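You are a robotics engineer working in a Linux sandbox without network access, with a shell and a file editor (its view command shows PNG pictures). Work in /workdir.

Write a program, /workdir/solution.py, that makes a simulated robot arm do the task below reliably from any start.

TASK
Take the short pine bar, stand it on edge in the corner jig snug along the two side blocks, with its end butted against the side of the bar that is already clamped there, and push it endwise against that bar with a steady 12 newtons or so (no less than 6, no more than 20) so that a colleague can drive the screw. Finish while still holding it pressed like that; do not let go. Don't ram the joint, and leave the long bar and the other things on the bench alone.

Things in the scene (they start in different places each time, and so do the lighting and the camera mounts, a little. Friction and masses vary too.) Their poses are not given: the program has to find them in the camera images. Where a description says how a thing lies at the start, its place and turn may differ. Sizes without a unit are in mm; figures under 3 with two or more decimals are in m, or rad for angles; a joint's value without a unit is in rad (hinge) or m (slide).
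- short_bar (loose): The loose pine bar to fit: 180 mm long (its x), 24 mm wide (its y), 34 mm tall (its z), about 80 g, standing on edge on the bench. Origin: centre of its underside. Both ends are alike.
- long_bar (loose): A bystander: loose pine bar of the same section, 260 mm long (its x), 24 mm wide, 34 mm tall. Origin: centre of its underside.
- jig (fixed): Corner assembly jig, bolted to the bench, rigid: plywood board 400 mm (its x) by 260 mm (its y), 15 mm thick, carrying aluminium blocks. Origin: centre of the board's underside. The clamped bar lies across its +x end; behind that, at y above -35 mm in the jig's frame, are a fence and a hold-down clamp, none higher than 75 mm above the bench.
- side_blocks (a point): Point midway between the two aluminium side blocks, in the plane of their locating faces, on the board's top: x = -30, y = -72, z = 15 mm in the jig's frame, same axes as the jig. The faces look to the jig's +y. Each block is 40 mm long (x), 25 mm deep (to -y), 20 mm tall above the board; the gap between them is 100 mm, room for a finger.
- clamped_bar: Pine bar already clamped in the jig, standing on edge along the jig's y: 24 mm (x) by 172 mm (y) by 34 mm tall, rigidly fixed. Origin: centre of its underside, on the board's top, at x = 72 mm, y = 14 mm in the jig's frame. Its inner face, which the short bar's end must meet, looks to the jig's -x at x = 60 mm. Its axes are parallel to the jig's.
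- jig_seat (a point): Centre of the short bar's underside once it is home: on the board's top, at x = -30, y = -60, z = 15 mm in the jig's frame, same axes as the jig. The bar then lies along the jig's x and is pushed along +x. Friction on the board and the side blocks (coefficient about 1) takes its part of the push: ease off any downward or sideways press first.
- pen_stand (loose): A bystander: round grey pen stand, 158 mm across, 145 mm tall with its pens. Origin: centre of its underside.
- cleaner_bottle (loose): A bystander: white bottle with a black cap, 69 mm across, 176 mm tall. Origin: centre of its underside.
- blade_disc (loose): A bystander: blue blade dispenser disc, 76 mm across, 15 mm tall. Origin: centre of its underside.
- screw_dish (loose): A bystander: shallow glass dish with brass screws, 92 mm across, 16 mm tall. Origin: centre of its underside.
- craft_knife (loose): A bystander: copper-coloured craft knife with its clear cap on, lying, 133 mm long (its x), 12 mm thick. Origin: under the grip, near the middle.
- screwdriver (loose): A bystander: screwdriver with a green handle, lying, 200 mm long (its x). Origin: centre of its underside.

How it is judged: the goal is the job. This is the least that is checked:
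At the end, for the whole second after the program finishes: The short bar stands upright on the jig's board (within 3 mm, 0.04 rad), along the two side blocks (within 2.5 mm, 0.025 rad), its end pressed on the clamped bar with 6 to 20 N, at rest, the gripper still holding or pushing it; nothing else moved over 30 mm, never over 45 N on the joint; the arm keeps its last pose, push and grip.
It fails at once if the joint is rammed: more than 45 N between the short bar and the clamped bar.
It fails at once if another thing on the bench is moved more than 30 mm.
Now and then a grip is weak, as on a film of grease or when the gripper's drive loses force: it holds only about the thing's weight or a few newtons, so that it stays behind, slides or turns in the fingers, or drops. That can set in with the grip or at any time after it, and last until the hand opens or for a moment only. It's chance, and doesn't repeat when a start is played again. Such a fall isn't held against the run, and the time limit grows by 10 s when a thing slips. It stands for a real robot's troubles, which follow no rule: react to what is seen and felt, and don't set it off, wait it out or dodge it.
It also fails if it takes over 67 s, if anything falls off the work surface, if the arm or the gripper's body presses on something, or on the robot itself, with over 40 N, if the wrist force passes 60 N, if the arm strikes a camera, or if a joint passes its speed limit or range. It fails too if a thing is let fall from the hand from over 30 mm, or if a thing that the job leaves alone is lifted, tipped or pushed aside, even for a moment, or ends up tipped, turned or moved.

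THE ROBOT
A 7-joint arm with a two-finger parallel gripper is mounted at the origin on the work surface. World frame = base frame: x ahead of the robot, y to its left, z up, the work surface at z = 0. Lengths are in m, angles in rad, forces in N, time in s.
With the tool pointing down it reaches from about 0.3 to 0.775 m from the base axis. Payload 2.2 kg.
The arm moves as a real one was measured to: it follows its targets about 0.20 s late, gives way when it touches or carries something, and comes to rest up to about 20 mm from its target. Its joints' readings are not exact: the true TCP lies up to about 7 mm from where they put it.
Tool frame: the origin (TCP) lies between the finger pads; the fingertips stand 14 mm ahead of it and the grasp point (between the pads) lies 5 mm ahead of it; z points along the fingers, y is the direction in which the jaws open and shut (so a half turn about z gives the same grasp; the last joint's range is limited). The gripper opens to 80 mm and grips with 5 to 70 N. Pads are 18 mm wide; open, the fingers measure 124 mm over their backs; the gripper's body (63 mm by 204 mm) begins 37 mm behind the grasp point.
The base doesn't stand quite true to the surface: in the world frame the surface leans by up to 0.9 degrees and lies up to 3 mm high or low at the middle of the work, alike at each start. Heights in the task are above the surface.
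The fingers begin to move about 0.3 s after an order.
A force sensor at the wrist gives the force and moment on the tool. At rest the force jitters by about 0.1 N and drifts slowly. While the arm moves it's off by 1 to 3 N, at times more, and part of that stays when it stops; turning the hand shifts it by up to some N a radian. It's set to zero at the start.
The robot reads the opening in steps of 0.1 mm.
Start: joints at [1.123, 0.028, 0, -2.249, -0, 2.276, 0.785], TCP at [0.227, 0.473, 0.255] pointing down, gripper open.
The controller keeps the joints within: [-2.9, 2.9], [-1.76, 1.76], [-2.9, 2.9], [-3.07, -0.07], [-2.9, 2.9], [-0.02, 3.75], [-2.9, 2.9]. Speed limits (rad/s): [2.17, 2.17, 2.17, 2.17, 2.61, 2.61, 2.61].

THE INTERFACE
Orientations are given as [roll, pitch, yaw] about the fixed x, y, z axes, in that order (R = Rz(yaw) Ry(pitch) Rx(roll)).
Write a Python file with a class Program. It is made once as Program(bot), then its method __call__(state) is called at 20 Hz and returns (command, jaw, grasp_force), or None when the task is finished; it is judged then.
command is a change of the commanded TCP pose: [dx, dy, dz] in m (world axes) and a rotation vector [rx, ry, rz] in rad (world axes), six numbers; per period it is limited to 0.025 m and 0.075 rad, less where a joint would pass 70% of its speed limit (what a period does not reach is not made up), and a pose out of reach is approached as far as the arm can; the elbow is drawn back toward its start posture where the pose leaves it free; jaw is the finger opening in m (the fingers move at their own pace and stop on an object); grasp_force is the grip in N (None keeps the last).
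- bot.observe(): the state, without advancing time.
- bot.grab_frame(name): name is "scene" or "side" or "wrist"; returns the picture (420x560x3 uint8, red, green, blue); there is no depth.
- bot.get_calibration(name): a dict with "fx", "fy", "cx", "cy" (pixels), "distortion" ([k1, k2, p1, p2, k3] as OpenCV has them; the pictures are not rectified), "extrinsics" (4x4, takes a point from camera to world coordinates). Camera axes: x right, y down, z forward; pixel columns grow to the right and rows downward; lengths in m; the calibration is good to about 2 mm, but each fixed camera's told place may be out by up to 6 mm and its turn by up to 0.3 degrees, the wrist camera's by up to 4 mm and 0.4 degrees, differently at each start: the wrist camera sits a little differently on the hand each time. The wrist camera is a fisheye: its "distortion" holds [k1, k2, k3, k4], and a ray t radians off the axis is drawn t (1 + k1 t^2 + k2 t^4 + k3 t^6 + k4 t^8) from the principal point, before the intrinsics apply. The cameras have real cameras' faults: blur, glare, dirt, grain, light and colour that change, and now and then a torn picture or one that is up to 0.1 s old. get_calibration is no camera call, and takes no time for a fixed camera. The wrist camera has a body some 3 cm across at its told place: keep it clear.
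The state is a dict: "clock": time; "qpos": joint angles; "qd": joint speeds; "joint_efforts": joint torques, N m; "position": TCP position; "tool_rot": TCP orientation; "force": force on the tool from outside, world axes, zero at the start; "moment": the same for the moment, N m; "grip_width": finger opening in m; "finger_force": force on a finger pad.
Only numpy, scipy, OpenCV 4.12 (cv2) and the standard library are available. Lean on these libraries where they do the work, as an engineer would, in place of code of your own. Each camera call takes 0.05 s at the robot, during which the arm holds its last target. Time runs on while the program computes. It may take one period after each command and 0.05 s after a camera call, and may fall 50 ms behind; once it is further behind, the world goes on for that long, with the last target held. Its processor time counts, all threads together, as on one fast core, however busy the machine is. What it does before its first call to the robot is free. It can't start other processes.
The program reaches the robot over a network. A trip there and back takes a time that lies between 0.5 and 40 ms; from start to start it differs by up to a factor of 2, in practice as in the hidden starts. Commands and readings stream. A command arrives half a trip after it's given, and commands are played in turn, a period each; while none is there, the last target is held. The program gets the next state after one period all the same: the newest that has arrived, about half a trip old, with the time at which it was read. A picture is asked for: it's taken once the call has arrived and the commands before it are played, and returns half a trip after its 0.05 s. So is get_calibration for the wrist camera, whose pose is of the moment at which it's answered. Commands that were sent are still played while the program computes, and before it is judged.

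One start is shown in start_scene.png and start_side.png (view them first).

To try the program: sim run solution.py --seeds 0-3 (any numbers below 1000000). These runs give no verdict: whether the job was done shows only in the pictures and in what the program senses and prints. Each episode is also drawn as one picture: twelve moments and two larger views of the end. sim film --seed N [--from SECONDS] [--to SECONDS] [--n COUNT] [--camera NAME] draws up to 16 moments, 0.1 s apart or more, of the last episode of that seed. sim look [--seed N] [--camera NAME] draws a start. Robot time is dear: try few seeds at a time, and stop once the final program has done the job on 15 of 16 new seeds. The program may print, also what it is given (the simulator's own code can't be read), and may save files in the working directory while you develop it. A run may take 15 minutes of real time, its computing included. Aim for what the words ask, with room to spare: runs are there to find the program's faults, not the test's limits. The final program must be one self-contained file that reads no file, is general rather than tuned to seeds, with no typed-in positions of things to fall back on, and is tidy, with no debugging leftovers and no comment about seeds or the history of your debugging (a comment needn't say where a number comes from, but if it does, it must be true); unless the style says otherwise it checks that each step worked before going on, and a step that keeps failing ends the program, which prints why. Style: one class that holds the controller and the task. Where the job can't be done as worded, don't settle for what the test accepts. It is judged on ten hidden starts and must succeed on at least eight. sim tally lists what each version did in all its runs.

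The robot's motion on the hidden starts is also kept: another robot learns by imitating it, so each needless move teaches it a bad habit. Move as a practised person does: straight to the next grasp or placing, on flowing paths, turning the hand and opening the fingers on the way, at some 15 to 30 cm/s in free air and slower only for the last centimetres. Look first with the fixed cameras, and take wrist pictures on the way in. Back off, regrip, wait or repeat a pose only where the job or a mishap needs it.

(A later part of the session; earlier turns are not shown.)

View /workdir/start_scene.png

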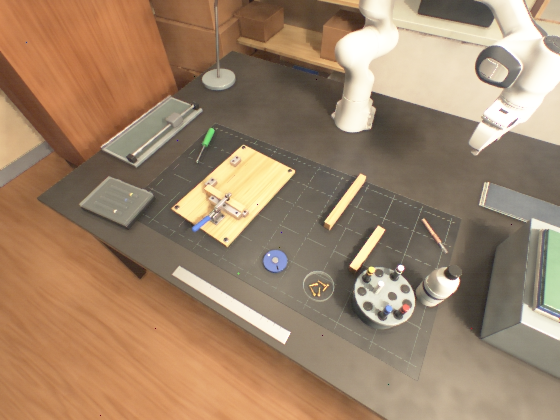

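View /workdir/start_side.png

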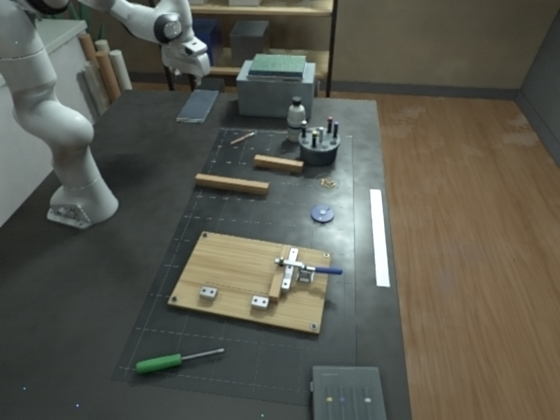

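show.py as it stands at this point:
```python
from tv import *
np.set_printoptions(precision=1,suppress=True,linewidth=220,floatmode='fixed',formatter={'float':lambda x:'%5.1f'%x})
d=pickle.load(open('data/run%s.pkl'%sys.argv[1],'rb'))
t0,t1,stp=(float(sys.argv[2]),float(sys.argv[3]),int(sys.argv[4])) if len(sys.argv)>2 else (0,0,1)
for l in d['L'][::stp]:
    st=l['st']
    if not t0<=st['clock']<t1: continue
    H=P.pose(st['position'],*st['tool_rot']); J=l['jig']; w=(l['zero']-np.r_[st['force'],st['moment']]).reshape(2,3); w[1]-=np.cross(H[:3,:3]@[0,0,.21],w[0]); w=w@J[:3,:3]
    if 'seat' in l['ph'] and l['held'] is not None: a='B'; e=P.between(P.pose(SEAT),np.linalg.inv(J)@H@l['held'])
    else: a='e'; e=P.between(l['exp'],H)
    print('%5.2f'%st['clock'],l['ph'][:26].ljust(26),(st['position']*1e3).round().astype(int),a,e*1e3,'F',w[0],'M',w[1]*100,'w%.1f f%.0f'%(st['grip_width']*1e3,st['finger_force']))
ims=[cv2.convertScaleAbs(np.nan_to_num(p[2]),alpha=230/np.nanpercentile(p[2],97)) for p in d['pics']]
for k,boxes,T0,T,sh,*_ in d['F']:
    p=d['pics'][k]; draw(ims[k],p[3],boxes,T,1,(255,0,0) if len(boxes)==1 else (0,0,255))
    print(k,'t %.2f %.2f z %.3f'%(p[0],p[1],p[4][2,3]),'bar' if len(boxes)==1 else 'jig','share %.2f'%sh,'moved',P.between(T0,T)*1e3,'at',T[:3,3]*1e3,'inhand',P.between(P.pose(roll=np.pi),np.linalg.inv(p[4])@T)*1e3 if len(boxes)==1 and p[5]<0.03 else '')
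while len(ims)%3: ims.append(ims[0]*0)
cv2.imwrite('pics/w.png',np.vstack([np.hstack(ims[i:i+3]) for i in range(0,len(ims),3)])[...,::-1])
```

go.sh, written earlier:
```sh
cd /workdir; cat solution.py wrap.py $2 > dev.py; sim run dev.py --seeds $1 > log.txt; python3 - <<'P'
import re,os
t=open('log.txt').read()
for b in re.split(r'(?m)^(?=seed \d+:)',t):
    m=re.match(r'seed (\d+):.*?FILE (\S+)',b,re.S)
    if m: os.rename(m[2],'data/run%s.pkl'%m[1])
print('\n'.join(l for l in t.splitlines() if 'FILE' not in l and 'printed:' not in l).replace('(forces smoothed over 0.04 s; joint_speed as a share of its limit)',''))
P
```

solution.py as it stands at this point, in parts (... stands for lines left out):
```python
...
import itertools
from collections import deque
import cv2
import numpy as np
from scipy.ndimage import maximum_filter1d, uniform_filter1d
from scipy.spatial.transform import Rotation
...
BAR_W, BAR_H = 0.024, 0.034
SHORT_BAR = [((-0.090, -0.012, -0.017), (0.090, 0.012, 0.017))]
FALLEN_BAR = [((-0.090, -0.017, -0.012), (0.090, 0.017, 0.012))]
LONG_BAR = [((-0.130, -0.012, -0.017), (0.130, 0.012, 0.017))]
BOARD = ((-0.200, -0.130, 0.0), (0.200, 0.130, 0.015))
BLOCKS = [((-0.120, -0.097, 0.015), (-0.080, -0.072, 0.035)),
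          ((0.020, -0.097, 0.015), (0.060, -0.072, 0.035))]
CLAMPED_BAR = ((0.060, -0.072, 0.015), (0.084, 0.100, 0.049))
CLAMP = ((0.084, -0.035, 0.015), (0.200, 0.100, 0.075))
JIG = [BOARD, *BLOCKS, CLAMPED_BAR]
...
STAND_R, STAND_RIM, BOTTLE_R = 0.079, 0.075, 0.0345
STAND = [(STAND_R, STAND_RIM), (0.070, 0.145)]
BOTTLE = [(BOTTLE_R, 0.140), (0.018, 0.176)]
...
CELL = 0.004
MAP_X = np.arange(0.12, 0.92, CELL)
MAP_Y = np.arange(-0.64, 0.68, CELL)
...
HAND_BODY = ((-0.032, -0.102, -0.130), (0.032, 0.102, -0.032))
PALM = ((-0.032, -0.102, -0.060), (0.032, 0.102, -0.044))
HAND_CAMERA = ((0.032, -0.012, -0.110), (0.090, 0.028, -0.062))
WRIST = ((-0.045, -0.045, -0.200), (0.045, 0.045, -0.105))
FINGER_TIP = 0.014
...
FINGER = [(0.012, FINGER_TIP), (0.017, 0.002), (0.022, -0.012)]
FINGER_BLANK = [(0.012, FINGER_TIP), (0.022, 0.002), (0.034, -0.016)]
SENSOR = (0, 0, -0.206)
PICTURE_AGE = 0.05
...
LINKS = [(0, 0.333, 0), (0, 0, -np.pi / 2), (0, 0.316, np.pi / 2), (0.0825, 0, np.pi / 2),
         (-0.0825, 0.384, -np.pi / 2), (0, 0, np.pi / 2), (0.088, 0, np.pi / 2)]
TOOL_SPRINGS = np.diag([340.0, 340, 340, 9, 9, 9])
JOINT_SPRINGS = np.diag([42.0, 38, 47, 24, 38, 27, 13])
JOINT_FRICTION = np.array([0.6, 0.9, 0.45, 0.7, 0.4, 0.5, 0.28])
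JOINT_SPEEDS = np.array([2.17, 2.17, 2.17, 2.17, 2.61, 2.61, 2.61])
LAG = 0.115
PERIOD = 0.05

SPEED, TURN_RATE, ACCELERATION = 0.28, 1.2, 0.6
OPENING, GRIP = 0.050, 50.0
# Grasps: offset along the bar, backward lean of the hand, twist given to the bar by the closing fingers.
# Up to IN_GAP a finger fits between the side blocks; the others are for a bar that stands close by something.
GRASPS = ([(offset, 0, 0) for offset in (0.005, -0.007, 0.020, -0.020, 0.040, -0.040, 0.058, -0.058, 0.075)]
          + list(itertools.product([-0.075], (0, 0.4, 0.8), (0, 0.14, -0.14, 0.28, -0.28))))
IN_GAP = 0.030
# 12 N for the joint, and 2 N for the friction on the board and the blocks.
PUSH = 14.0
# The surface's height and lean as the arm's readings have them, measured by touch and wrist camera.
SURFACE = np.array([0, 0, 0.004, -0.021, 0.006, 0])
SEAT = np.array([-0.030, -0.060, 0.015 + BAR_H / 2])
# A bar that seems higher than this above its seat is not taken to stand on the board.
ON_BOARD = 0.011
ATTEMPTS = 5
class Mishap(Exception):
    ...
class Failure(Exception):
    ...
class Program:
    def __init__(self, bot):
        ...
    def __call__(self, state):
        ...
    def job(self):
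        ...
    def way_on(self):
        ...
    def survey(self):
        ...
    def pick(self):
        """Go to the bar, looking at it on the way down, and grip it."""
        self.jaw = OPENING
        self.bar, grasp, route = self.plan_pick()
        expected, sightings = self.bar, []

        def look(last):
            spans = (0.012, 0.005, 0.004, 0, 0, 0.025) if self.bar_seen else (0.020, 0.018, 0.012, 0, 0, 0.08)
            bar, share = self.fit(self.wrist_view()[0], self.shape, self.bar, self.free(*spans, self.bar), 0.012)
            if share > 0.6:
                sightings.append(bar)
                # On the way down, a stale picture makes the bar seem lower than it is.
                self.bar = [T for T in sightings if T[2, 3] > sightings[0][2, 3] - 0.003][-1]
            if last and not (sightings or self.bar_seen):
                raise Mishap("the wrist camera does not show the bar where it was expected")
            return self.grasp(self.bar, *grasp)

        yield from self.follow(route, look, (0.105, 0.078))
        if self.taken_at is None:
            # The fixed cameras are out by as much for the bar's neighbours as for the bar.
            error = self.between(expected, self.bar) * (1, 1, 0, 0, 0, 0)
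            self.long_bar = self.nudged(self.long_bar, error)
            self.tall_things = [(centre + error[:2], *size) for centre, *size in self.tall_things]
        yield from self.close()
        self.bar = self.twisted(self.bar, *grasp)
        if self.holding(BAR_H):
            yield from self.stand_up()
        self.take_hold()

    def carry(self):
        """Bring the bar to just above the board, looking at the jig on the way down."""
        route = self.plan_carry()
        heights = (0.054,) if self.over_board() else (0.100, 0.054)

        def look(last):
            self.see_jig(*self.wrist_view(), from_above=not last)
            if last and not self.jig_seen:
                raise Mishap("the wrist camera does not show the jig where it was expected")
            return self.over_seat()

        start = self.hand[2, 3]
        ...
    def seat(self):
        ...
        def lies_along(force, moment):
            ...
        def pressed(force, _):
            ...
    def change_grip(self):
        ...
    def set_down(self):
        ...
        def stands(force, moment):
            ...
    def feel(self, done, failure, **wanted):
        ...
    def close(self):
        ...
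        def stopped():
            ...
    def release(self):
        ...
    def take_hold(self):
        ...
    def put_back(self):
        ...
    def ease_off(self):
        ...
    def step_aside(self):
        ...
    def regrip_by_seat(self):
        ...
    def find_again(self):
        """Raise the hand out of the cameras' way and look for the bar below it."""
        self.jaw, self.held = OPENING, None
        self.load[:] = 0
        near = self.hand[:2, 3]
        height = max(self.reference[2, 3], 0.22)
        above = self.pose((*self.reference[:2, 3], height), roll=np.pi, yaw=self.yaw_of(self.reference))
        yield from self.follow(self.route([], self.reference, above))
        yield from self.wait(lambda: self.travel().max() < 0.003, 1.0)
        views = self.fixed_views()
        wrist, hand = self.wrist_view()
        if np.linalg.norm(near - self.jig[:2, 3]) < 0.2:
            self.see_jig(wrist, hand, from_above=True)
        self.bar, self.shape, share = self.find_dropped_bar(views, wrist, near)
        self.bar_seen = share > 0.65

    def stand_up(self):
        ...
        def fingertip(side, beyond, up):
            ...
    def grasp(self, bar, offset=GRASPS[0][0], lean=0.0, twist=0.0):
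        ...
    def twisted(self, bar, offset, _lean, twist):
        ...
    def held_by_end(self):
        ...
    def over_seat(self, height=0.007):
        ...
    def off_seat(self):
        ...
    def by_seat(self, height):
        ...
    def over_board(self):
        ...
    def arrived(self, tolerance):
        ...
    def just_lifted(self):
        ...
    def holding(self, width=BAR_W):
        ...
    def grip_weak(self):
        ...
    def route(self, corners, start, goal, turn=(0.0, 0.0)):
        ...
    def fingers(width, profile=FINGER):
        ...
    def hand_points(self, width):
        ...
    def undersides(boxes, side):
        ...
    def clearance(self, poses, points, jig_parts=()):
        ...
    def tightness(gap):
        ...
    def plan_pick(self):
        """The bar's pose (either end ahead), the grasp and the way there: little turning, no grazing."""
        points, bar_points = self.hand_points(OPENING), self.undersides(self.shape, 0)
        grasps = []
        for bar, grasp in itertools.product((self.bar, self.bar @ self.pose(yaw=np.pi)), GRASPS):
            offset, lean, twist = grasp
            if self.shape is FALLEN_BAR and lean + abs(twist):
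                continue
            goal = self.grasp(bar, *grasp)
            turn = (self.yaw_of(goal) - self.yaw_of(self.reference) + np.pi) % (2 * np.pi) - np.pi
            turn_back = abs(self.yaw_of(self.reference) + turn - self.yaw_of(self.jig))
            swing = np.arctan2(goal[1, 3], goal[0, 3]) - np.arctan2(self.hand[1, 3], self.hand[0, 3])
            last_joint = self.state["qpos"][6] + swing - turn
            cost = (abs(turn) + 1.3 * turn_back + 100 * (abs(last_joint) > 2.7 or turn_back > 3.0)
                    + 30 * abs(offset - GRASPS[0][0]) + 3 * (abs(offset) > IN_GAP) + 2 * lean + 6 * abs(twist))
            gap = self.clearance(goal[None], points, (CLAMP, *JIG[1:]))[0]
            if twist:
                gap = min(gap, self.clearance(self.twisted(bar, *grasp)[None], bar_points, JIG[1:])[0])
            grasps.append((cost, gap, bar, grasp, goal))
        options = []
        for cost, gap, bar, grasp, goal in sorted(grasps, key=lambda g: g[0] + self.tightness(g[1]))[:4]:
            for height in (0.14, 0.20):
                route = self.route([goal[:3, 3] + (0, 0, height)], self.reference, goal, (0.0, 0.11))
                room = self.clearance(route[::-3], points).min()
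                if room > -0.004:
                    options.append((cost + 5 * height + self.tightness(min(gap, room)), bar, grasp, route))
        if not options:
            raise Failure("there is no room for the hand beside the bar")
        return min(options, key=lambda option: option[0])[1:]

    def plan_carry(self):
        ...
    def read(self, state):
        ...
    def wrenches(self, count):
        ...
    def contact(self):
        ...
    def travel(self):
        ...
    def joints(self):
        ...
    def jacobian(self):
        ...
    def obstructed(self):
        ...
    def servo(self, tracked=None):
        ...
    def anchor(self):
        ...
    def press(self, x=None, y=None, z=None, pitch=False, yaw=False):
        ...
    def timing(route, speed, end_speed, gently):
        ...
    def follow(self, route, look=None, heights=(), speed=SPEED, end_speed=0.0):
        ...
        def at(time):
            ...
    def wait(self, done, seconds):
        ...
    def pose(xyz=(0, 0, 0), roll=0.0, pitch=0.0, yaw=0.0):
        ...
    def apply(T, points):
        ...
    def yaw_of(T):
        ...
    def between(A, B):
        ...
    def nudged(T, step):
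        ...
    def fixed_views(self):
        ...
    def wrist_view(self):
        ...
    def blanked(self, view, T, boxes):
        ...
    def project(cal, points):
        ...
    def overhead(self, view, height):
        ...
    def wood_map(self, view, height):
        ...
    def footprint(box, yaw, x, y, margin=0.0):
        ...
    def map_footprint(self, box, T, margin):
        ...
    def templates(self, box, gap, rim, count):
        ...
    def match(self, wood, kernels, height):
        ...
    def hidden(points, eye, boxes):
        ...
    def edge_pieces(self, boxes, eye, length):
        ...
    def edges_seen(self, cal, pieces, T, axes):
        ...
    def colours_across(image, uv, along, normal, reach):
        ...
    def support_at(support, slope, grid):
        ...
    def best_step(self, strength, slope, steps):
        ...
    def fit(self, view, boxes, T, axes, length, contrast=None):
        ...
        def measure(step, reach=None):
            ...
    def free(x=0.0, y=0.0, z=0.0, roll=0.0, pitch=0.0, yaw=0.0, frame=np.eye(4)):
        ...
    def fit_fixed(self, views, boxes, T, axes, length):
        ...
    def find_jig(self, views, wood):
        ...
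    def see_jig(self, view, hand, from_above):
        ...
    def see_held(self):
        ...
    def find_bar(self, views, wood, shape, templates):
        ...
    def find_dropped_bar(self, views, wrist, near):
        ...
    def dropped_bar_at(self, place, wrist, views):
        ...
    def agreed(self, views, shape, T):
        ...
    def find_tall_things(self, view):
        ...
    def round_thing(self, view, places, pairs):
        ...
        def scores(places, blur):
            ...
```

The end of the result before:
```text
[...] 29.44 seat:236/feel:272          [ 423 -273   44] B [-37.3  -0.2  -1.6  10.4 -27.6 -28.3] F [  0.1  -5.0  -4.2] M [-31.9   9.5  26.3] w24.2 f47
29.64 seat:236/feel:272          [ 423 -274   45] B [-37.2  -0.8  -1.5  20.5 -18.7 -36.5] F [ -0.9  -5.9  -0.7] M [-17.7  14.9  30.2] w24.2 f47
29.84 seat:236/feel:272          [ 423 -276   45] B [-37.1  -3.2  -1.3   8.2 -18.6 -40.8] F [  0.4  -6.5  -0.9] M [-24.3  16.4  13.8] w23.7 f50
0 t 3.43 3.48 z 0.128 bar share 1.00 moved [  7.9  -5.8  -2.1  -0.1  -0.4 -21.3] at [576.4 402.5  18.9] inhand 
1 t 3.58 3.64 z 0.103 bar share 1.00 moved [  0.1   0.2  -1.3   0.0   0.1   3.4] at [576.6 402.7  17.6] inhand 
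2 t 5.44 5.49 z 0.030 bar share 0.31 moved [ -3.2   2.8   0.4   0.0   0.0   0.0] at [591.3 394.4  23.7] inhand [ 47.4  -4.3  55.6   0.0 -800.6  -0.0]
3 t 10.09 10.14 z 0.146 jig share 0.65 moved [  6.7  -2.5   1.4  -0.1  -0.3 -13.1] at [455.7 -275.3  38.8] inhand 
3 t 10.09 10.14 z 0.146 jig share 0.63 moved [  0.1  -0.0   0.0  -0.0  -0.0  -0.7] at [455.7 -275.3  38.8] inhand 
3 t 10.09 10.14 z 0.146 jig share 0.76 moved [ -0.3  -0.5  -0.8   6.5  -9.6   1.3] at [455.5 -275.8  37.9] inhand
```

```bash
cd /workdir && python3 - <<'P'
s=open('solution.py').read()
def rep(a,b):
    global s
    assert s.count(a)==1,(s.count(a),a)
    s=s.replace(a,b)
rep('''            yield from self.stand_up()
        self.take_hold()
''','''            yield from self.stand_up()
        self.take_hold()
        if grasp[1]:
            yield from self.draw_out()

    def draw_out(self):
        """A leaning hand locks the wrist on the way to the jig: draw the bar into the open and pick it up anew."""
        goal = self.nudged(self.reference, np.r_[-DRAW * self.bar[:3, 0], 0, 0, 0])
        corners = [T[:3, 3] + (0, 0, 0.010) for T in (self.reference, goal)]
        yield from self.follow(self.route(corners, self.reference, goal), speed=0.1)
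        yield from self.wait(lambda: self.arrived(0.004), 1.0)
        yield from self.release()
        yield from self.find_again()
        yield from self.pick()
''')
rep('''IN_GAP = 0.030
''','''IN_GAP = 0.030
DRAW = 0.130
''')
rep("yield from self.follow(self.route([], self.reference, above))","yield from self.follow(self.route([], self.reference, above, (0.05, 0.0)))")
rep("+ 3 * (abs(offset) > IN_GAP) + 2 * lean + 6 * abs(twist))","+ 3 * (abs(offset) > IN_GAP) + 8 * lean + 6 * abs(twist))")
rep('''            gap = self.clearance(goal[None], points, (CLAMP, *JIG[1:]))[0]
            if twist:
                gap = min(gap, self.clearance(self.twisted(bar, *grasp)[None], bar_points, JIG[1:])[0])
''','''            twisted = self.twisted(bar, *grasp)
            drawn = np.linspace(0, DRAW, 4) if lean else [0]
            hands = np.array([self.nudged(goal, np.r_[-d * twisted[:3, 0], 0, 0, 0]) for d in drawn])
            gap = self.clearance(hands, points, (CLAMP, *JIG[1:])).min()
            if twist:
                gap = min(gap, self.clearance(twisted[None], bar_points, JIG[1:])[0])
''')
open('solution.py','w').write(s)
P
bash go.sh 108; python3 show.py 108 4.5 30 5; sim tally | tail -3
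```

```text
seed 108: ran (23.28 s, 1.16 s of it while the program computed)
  peaks : {'wrist_N': 14.75, 'joint_speed': 0.68}
    The bar is home, pressed with 13.3 N.
    end F,M [13.1 -1.3 -1.2] [-32.4 -15.6   2.2] bar-seat [ 2.7  2.9  4.9  1.7  4.1 -1.7]
seed 108 drawn, picture: /workdir/pics/film_68_108.png
1 run
 4.62 pick:186/close:300/wait:68 [544 335  28] e [ -2.4   0.4  -1.0  -4.9  10.1   6.4] F [ -1.0   0.8   0.4] M [ 73.7 -71.6 -17.4] w50.0 f0
 4.87 pick:186/close:300/wait:68 [546 335  26] e [  0.1   0.5  -1.4   6.9   6.6  -1.9] F [ -0.5   0.1   0.2] M [ 83.0 -65.8  -6.5] w50.0 f0
 5.12 pick:186/close:300/wait:68 [546 336  23] e [ -0.4   2.0  -4.3   3.6   1.6  -3.0] F [  0.2   0.2  -0.7] M [ 80.0 -67.1 -15.9] w29.5 f10
 5.37 pick:192/draw_out:198/foll [547 337  28] e [  1.2   2.5  -1.2  -0.5  -4.3  -7.1] F [ -0.1  -0.3   0.5] M [ 97.5 -68.2   1.7] w23.9 f49
 5.62 pick:192/draw_out:198/foll [545 335  36] e [  5.7   8.7   2.0   4.4   0.9 -11.2] F [ -1.4  -0.7   0.8] M [ 95.3 -83.1 -11.2] w23.9 f49
 5.87 pick:192/draw_out:198/foll [532 316  37] e [  6.8   6.7   0.6  -1.8   3.0 -12.6] F [ -1.7   0.6   1.2] M [ 76.8 -86.4 -24.3] w23.9 f49
 6.12 pick:192/draw_out:198/foll [515 294  37] e [  5.6   3.3  -0.7   1.4  11.6 -20.7] F [ -0.4   0.5   1.6] M [ 80.7 -66.0  -2.3] w23.9 f49
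 6.37 pick:192/draw_out:198/foll [500 276  44] e [  6.8   4.6   6.0  10.4  19.3  -7.6] F [  0.1  -0.5   1.3] M [ 89.8 -59.2   3.4] w23.9 f49
 6.62 pick:192/draw_out:198/foll [490 254  47] e [ 13.0   1.3   9.1   4.2  18.3   6.2] F [ -0.3  -0.3   0.6] M [ 99.5 -68.2  -0.2] w23.9 f49
 6.87 pick:192/draw_out:198/foll [479 233  47] e [ 14.0  -6.3  13.4  -5.5  18.8  17.0] F [ -0.9   0.2   0.8] M [ 89.5 -76.3 -12.8] w23.9 f49
 7.12 pick:192/draw_out:199/wait [476 229  41] e [ 13.7  -6.9  10.4  -6.3  25.4  20.8] F [  0.2  -0.0   1.1] M [ 88.7 -58.0   0.7] w23.9 f49
 7.37 pick:192/draw_out:199/wait [475 230  40] e [ 13.1  -5.2  10.0  -4.8  28.3  22.1] F [ -0.7  -0.0   0.2] M [100.0 -74.3  -7.1] w23.9 f49
 7.62 pick:192/draw_out:199/wait [476 230  40] e [ 14.4  -4.7  10.2  -3.9  27.2  20.8] F [ -0.3   0.3   0.6] M [ 89.4 -63.7  -5.6] w23.9 f49
 7.87 pick:192/draw_out:199/wait [478 231  39] e [ 16.2  -4.5   9.5  -1.1  27.1  17.3] F [ -0.5   0.6   0.7] M [ 84.1 -67.6  -9.5] w23.9 f49
 8.12 pick:192/draw_out:200/rele [479 231  38] e [ 17.0  -4.2   8.7   1.3  28.1  15.4] F [ -0.3   0.3   1.2] M [ 82.7 -61.3  -6.0] w23.9 f49
 8.37 pick:192/draw_out:201/find [479 231  38] e [ 17.5  -4.2   7.7   0.8  26.7  16.5] F [ -0.7   0.6   0.3] M [ 76.2 -66.8 -13.4] w34.8 f0
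 8.62 pick:192/draw_out:201/find [480 232  40] e [ 18.6  -3.6  -4.0   2.4  22.0  14.7] F [ -0.3   0.4   0.7] M [ 80.9 -64.7  -8.3] w49.8 f0
 8.87 pick:192/draw_out:201/find [485 238  71] e [ 22.9   3.0  -9.5  52.3  -9.4   8.6] F [ -1.1   0.1   0.4] M [ 80.8 -69.1 -15.5] w50.0 f0
 9.12 pick:192/draw_out:201/find [486 240 106] e [ 24.1   4.6  -8.0  86.3   2.9  14.4] F [ -0.7  -1.1   0.2] M [ 93.8 -51.4   0.9] w50.0 f0
 9.37 pick:192/draw_out:201/find [479 237 132] e [ 17.0   1.4 -11.5  79.7  30.0   3.4] F [  0.1   0.6   0.7] M [ 45.5 -27.6  -5.1] w50.0 f0
 9.62 pick:192/draw_out:201/find [477 237 164] e [ 14.7   1.7  -8.9  72.5  37.2 -31.1] F [  0.2   0.6  -0.3] M [ 29.4 -12.0  -0.0] w50.0 f0
 9.87 pick:192/draw_out:201/find [474 236 203] e [ 12.1   1.0   0.2  49.9  41.3 -57.1] F [ -0.1   0.1   2.3] M [ 11.4  -2.2  -0.6] w50.0 f0
10.12 pick:192/draw_out:201/find [476 236 227] e [ 13.8   0.6  10.6  36.2  35.1 -70.9] F [ -1.2  -0.5  -0.7] M [ 15.8 -13.7  -2.0] w50.0 f0
11.21 pick:192/draw_out:202/pick [470 235 221] e [  4.5  -2.4   4.1  22.6  26.5 -51.4] F [ -0.6  -0.1  -0.1] M [  5.9  -7.0  -0.6] w50.0 f0
11.46 pick:192/draw_out:202/pick [475 237 215] e [ -5.4  -9.1  12.9   9.4  11.4 -39.1] F [ -0.0   0.3  -0.6] M [  3.5  -3.4  -0.2] w50.0 f0
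11.71 pick:192/draw_out:202/pick [498 251 188] e [ -4.9  -7.8  23.3   4.4   1.4 -35.5] F [ -2.0  -0.9  -0.6] M [ 17.1 -37.4  -0.3] w50.0 f0
11.96 pick:192/draw_out:202/pick [515 261 133] e [  1.4  -4.6  12.3   4.1  12.0 -35.1] F [ -1.2   0.3  -0.1] M [ -7.6 -18.4  -0.1] w50.0 f0
12.32 pick:192/draw_out:202/pick [518 266  81] e [  3.1  -3.5   2.1   2.1  20.8 -33.8] F [ -1.3   0.2   0.8] M [ -6.4 -22.1   0.8] w50.0 f0
12.57 pick:192/draw_out:202/pick [517 269  62] e [  2.6  -1.7   5.5   0.1  13.9 -28.5] F [ -0.4   0.5  -0.0] M [-13.1  -5.7  -0.5] w50.0 f0
12.82 pick:192/draw_out:202/pick [516 270  42] e [  1.7  -1.3   2.6  -2.6  10.5 -24.6] F [ -0.4   0.6   0.5] M [-13.4  -6.5  -0.3] w50.0 f0
13.07 pick:192/draw_out:202/pick [516 270  28] e [  1.8  -1.1  -0.3  -6.3   4.9 -20.7] F [ -0.2   0.5   0.9] M [-13.0  -2.7   0.8] w50.0 f0
13.32 pick:192/draw_out:202/pick [516 271  24] e [  1.9   0.1  -0.6  -7.2  -1.2  -6.6] F [ -0.2   0.2  -0.5] M [ -7.7  -3.8  -0.9] w50.0 f0
13.57 pick:192/draw_out:202/pick [517 271  25] e [  3.1  -0.1   0.3  -1.1  -3.9   6.6] F [  0.1   0.1   0.0] M [ -3.6   4.0   0.4] w34.3 f0
13.82 carry:218                  [516 271  24] e [  2.4  -0.1  -1.5   4.1  -1.2  -1.0] F [ -0.1   0.2   0.9] M [  1.4  -1.0  -0.3] w23.7 f50
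14.07 carry:218                  [516 272  30] e [  1.7   1.4 -23.4   8.7   1.4  -1.8] F [  0.0   0.2   0.7] M [ -5.6  -0.5   0.0] w23.7 f50
14.38 carry:218                  [520 272  73] e [  6.5   3.5 -17.4   9.6   0.5   5.9] F [ -0.3   0.4  -0.1] M [ -7.4  -5.0   0.7] w23.7 f50
14.62 carry:218                  [519 265 121] e [  9.4  16.0  -5.0  15.1  -2.8  13.9] F [  0.8  -0.6  -1.8] M [  7.2  16.0   0.1] w23.7 f50
14.88 carry:218                  [513 221 147] e [ 11.4  22.0  -0.3  24.2  -4.0  31.1] F [ -0.4  -1.7   0.1] M [ 34.6  -7.4  -0.5] w23.7 f50
15.12 carry:218                  [501 146 154] e [ 11.6  11.9   0.1  41.0   4.6  32.6] F [  0.6   0.9  -1.3] M [ -3.7  15.7   1.7] w23.7 f50
15.38 carry:218                  [486  75 153] e [  8.1   9.1  -1.6  65.1   1.7  35.3] F [ -0.5  -0.2   1.4] M [  2.9 -11.2  -1.4] w23.7 f50
15.62 carry:218                  [470   6 154] e [  4.8   9.1  -1.1  89.5  -8.1  36.9] F [ -0.6   0.7   1.7] M [-15.7 -12.5  -2.0] w23.7 f50
15.88 carry:218                  [455 -62 155] e [  1.9   9.3   0.2 111.7 -23.0  35.8] F [  0.6  -0.5  -0.1] M [ 15.8   9.8   2.6] w23.7 f50
16.12 carry:218                  [ 439 -130  156] e [ -1.9  10.6   1.3 124.9 -41.2  31.6] F [  1.6   1.5  -0.1] M [-26.6  28.2   2.6] w23.7 f50
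16.38 carry:218                  [ 426 -195  156] e [ -3.5  11.6   9.4 139.2 -57.0  23.5] F [  0.1  -0.1  -0.6] M [  5.4  -0.2   1.4] w23.7 f50
16.68 carry:218                  [ 412 -254  134] e [-11.5   1.9  13.8 150.1 -63.8  18.8] F [  1.0   0.4  -0.0] M [ -0.6  12.7   1.1] w23.7 f50
16.93 carry:218                  [ 419 -266  106] e [ -7.5   2.7  11.6 146.2 -63.4  14.1] F [  0.2  -0.3  -1.6] M [  6.2   8.4   0.3] w23.7 f50
17.23 carry:218                  [ 426 -266   73] e [ -2.9   5.6   3.1 126.7 -49.7  15.3] F [ -1.6   0.7   0.1] M [-19.4 -32.2  -5.6] w23.7 f50
17.48 carry:218                  [ 428 -268   58] e [ -1.1   4.3   2.7  98.0 -40.5   9.5] F [  0.2  -1.0  -0.4] M [ 17.1   3.6   0.9] w23.7 f50
17.73 seat:246/set_down:268/feel [ 428 -271   47] B [ -8.6   8.2   8.7  65.9 -19.0   1.0] F [  1.0   1.1  -0.2] M [-28.4  19.7   0.6] w23.7 f50
17.98 seat:246/set_down:268/feel [ 431 -272   45] B [ -5.9   7.8   7.1  33.9 -19.3  -2.4] F [  1.2   0.2  -3.9] M [-10.0 -22.1  -1.6] w23.7 f50
18.23 seat:246/set_down:268/feel [ 431 -271   44] B [ -5.4   8.5   5.7  10.1  -8.5  -3.5] F [  1.0  -0.1  -5.3] M [-14.9 -37.0   1.0] w23.7 f50
18.48 seat:246/set_down:268/feel [ 432 -271   44] B [ -5.4   8.7   5.4  -1.5  -5.0  -4.8] F [  0.7   0.3  -4.5] M [-41.0 -26.5   2.3] w23.7 f50
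18.73 seat:249/feel:285          [ 432 -270   43] B [ -5.1   9.0   4.8  -5.9   3.1  -0.8] F [  0.8  -1.1  -5.2] M [-34.5 -18.3   7.8] w23.7 f50
18.98 seat:249/feel:285          [ 430 -276   44] B [ -6.8   3.1   5.3 -10.3   5.6   2.0] F [ -0.1  -0.5  -0.6] M [-27.4   9.7   0.1] w23.7 f50
19.23 seat:250/feel:285          [ 429 -277   43] B [ -7.4   2.4   4.5   0.9   4.5  -4.5] F [  4.0  -5.8 -10.0] M [-44.2 -17.2 -15.8] w23.7 f50
19.48 seat:250/feel:285          [ 430 -277   44] B [ -6.2   2.6   5.1  -4.5   9.2  -4.7] F [  1.2  -3.8   0.2] M [-21.5  14.2 -18.1] w23.7 f50
19.73 seat:250/feel:285          [ 437 -277   46] B [  0.3   2.8   7.5  -5.4  -0.6  -4.6] F [  0.9  -1.3   0.1] M [-29.8  16.0 -14.6] w23.7 f50
19.98 seat:250/feel:285          [ 438 -277   44] B [  2.2   2.6   5.1   5.8   4.5  -5.1] F [  5.3  -1.8  -3.2] M [-32.7  -0.9 -18.9] w23.7 f50
20.23 seat:250/feel:285          [ 439 -277   43] B [  2.3   2.7   4.8   2.8  10.4  -3.8] F [  8.5  -1.5  -3.0] M [-28.2  16.1 -15.8] w23.7 f50
20.48 seat:250/feel:285          [ 439 -277   43] B [  2.5   2.8   4.8  -0.6  12.2  -2.7] F [ 11.4  -1.3  -3.9] M [-32.9  17.4  -7.5] w23.7 f50
20.73 seat:250/feel:285          [ 439 -277   43] B [  2.6   2.8   4.7   2.8  10.8  -1.5] F [ 12.2  -2.0  -4.0] M [-29.0   3.0   1.8] w23.7 f50
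20.98 seat:250/feel:285          [ 439 -277   43] B [  2.6   2.8   4.7   3.4  10.3  -1.6] F [ 13.4  -1.7  -2.4] M [-27.4   3.7   0.7] w23.7 f50
21.23 seat:250/feel:285          [ 439 -277   43] B [  2.6   2.8   4.9   4.8   5.0  -0.7] F [ 12.5  -1.9  -1.6] M [-31.3 -12.3  10.4] w23.7 f50
21.48 seat:250/feel:285          [ 439 -277   43] B [  2.7   2.8   4.8   1.2   5.7  -3.3] F [ 14.4  -1.7  -3.0] M [-43.8  -7.7 -14.1] w23.7 f50
21.73 seat:250/feel:285          [ 439 -277   43] B [  2.7   2.9   4.9  -0.1   6.1  -2.1] F [ 13.4  -1.1  -1.1] M [-42.2  -9.7  -2.4] w23.7 f50
0 t 3.41 3.46 z 0.128 bar share 1.00 moved [  7.9  -5.9  -2.2  -0.1  -0.5 -22.2] at [576.4 402.4  18.8] inhand 
1 t 3.56 3.62 z 0.103 bar share 1.00 moved [  0.2   0.2  -1.3   0.0   0.1   4.1] at [576.6 402.6  17.4] inhand 
2 t 10.22 10.58 z 0.221 bar share 1.00 moved [ -0.7   0.7   0.2  -0.0  -0.0  -2.0] at [528.6 283.3  21.4] inhand 
3 t 12.01 12.07 z 0.120 bar share 0.64 moved [ -2.9   3.0  -2.7   0.0   0.1   4.7] at [525.6 286.3  18.7] inhand 
4 t 12.12 12.17 z 0.101 bar share 0.96 moved [  0.2   0.7   0.1   0.0   0.0   1.9] at [525.8 287.0  18.9] inhand 
5 t 14.07 14.12 z 0.031 bar share 0.83 moved [ -0.1   0.1   0.6   0.0   0.0   0.0] at [526.5 287.2  25.9] inhand [ 18.4  -0.2   4.7   0.0  -4.0   0.0]
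6 t 16.52 16.57 z 0.148 jig share 0.78 moved [  3.4 -10.4  -2.6  -0.2  -0.8 -38.0] at [452.5 -283.2  34.8] inhand 
6 t 16.52 16.57 z 0.148 jig share 0.80 moved [  0.0   0.0  -0.0  -0.0  -0.0  -1.0] at [452.5 -283.2  34.8] inhand 
6 t 16.52 16.57 z 0.148 jig share 0.76 moved [ -0.2  -0.3  -0.2   3.9  -2.6   0.6] at [452.3 -283.5  34.6] inhand 
7 t 16.98 17.02 z 0.099 jig share 0.76 moved [  2.0   1.5  -0.7   0.1   0.3  19.7] at [454.3 -281.9  33.9] inhand 
7 t 16.98 17.02 z 0.099 jig share 0.76 moved [ -0.0   0.0  -0.0   0.0   0.0   0.3] at [454.3 -281.9  33.9] inhand 
version 21, dev.py: 1 runs, on seeds 108; peak wrist force 24 N, highest fall 6 mm, largest shift of a thing to be left alone 0 mm
version 22, dev.py: 1 runs, on seeds 108; peak wrist force 15 N, highest fall 4 mm, largest shift of a thing to be left alone 0 mm
The program as it stands hasn't run.
```

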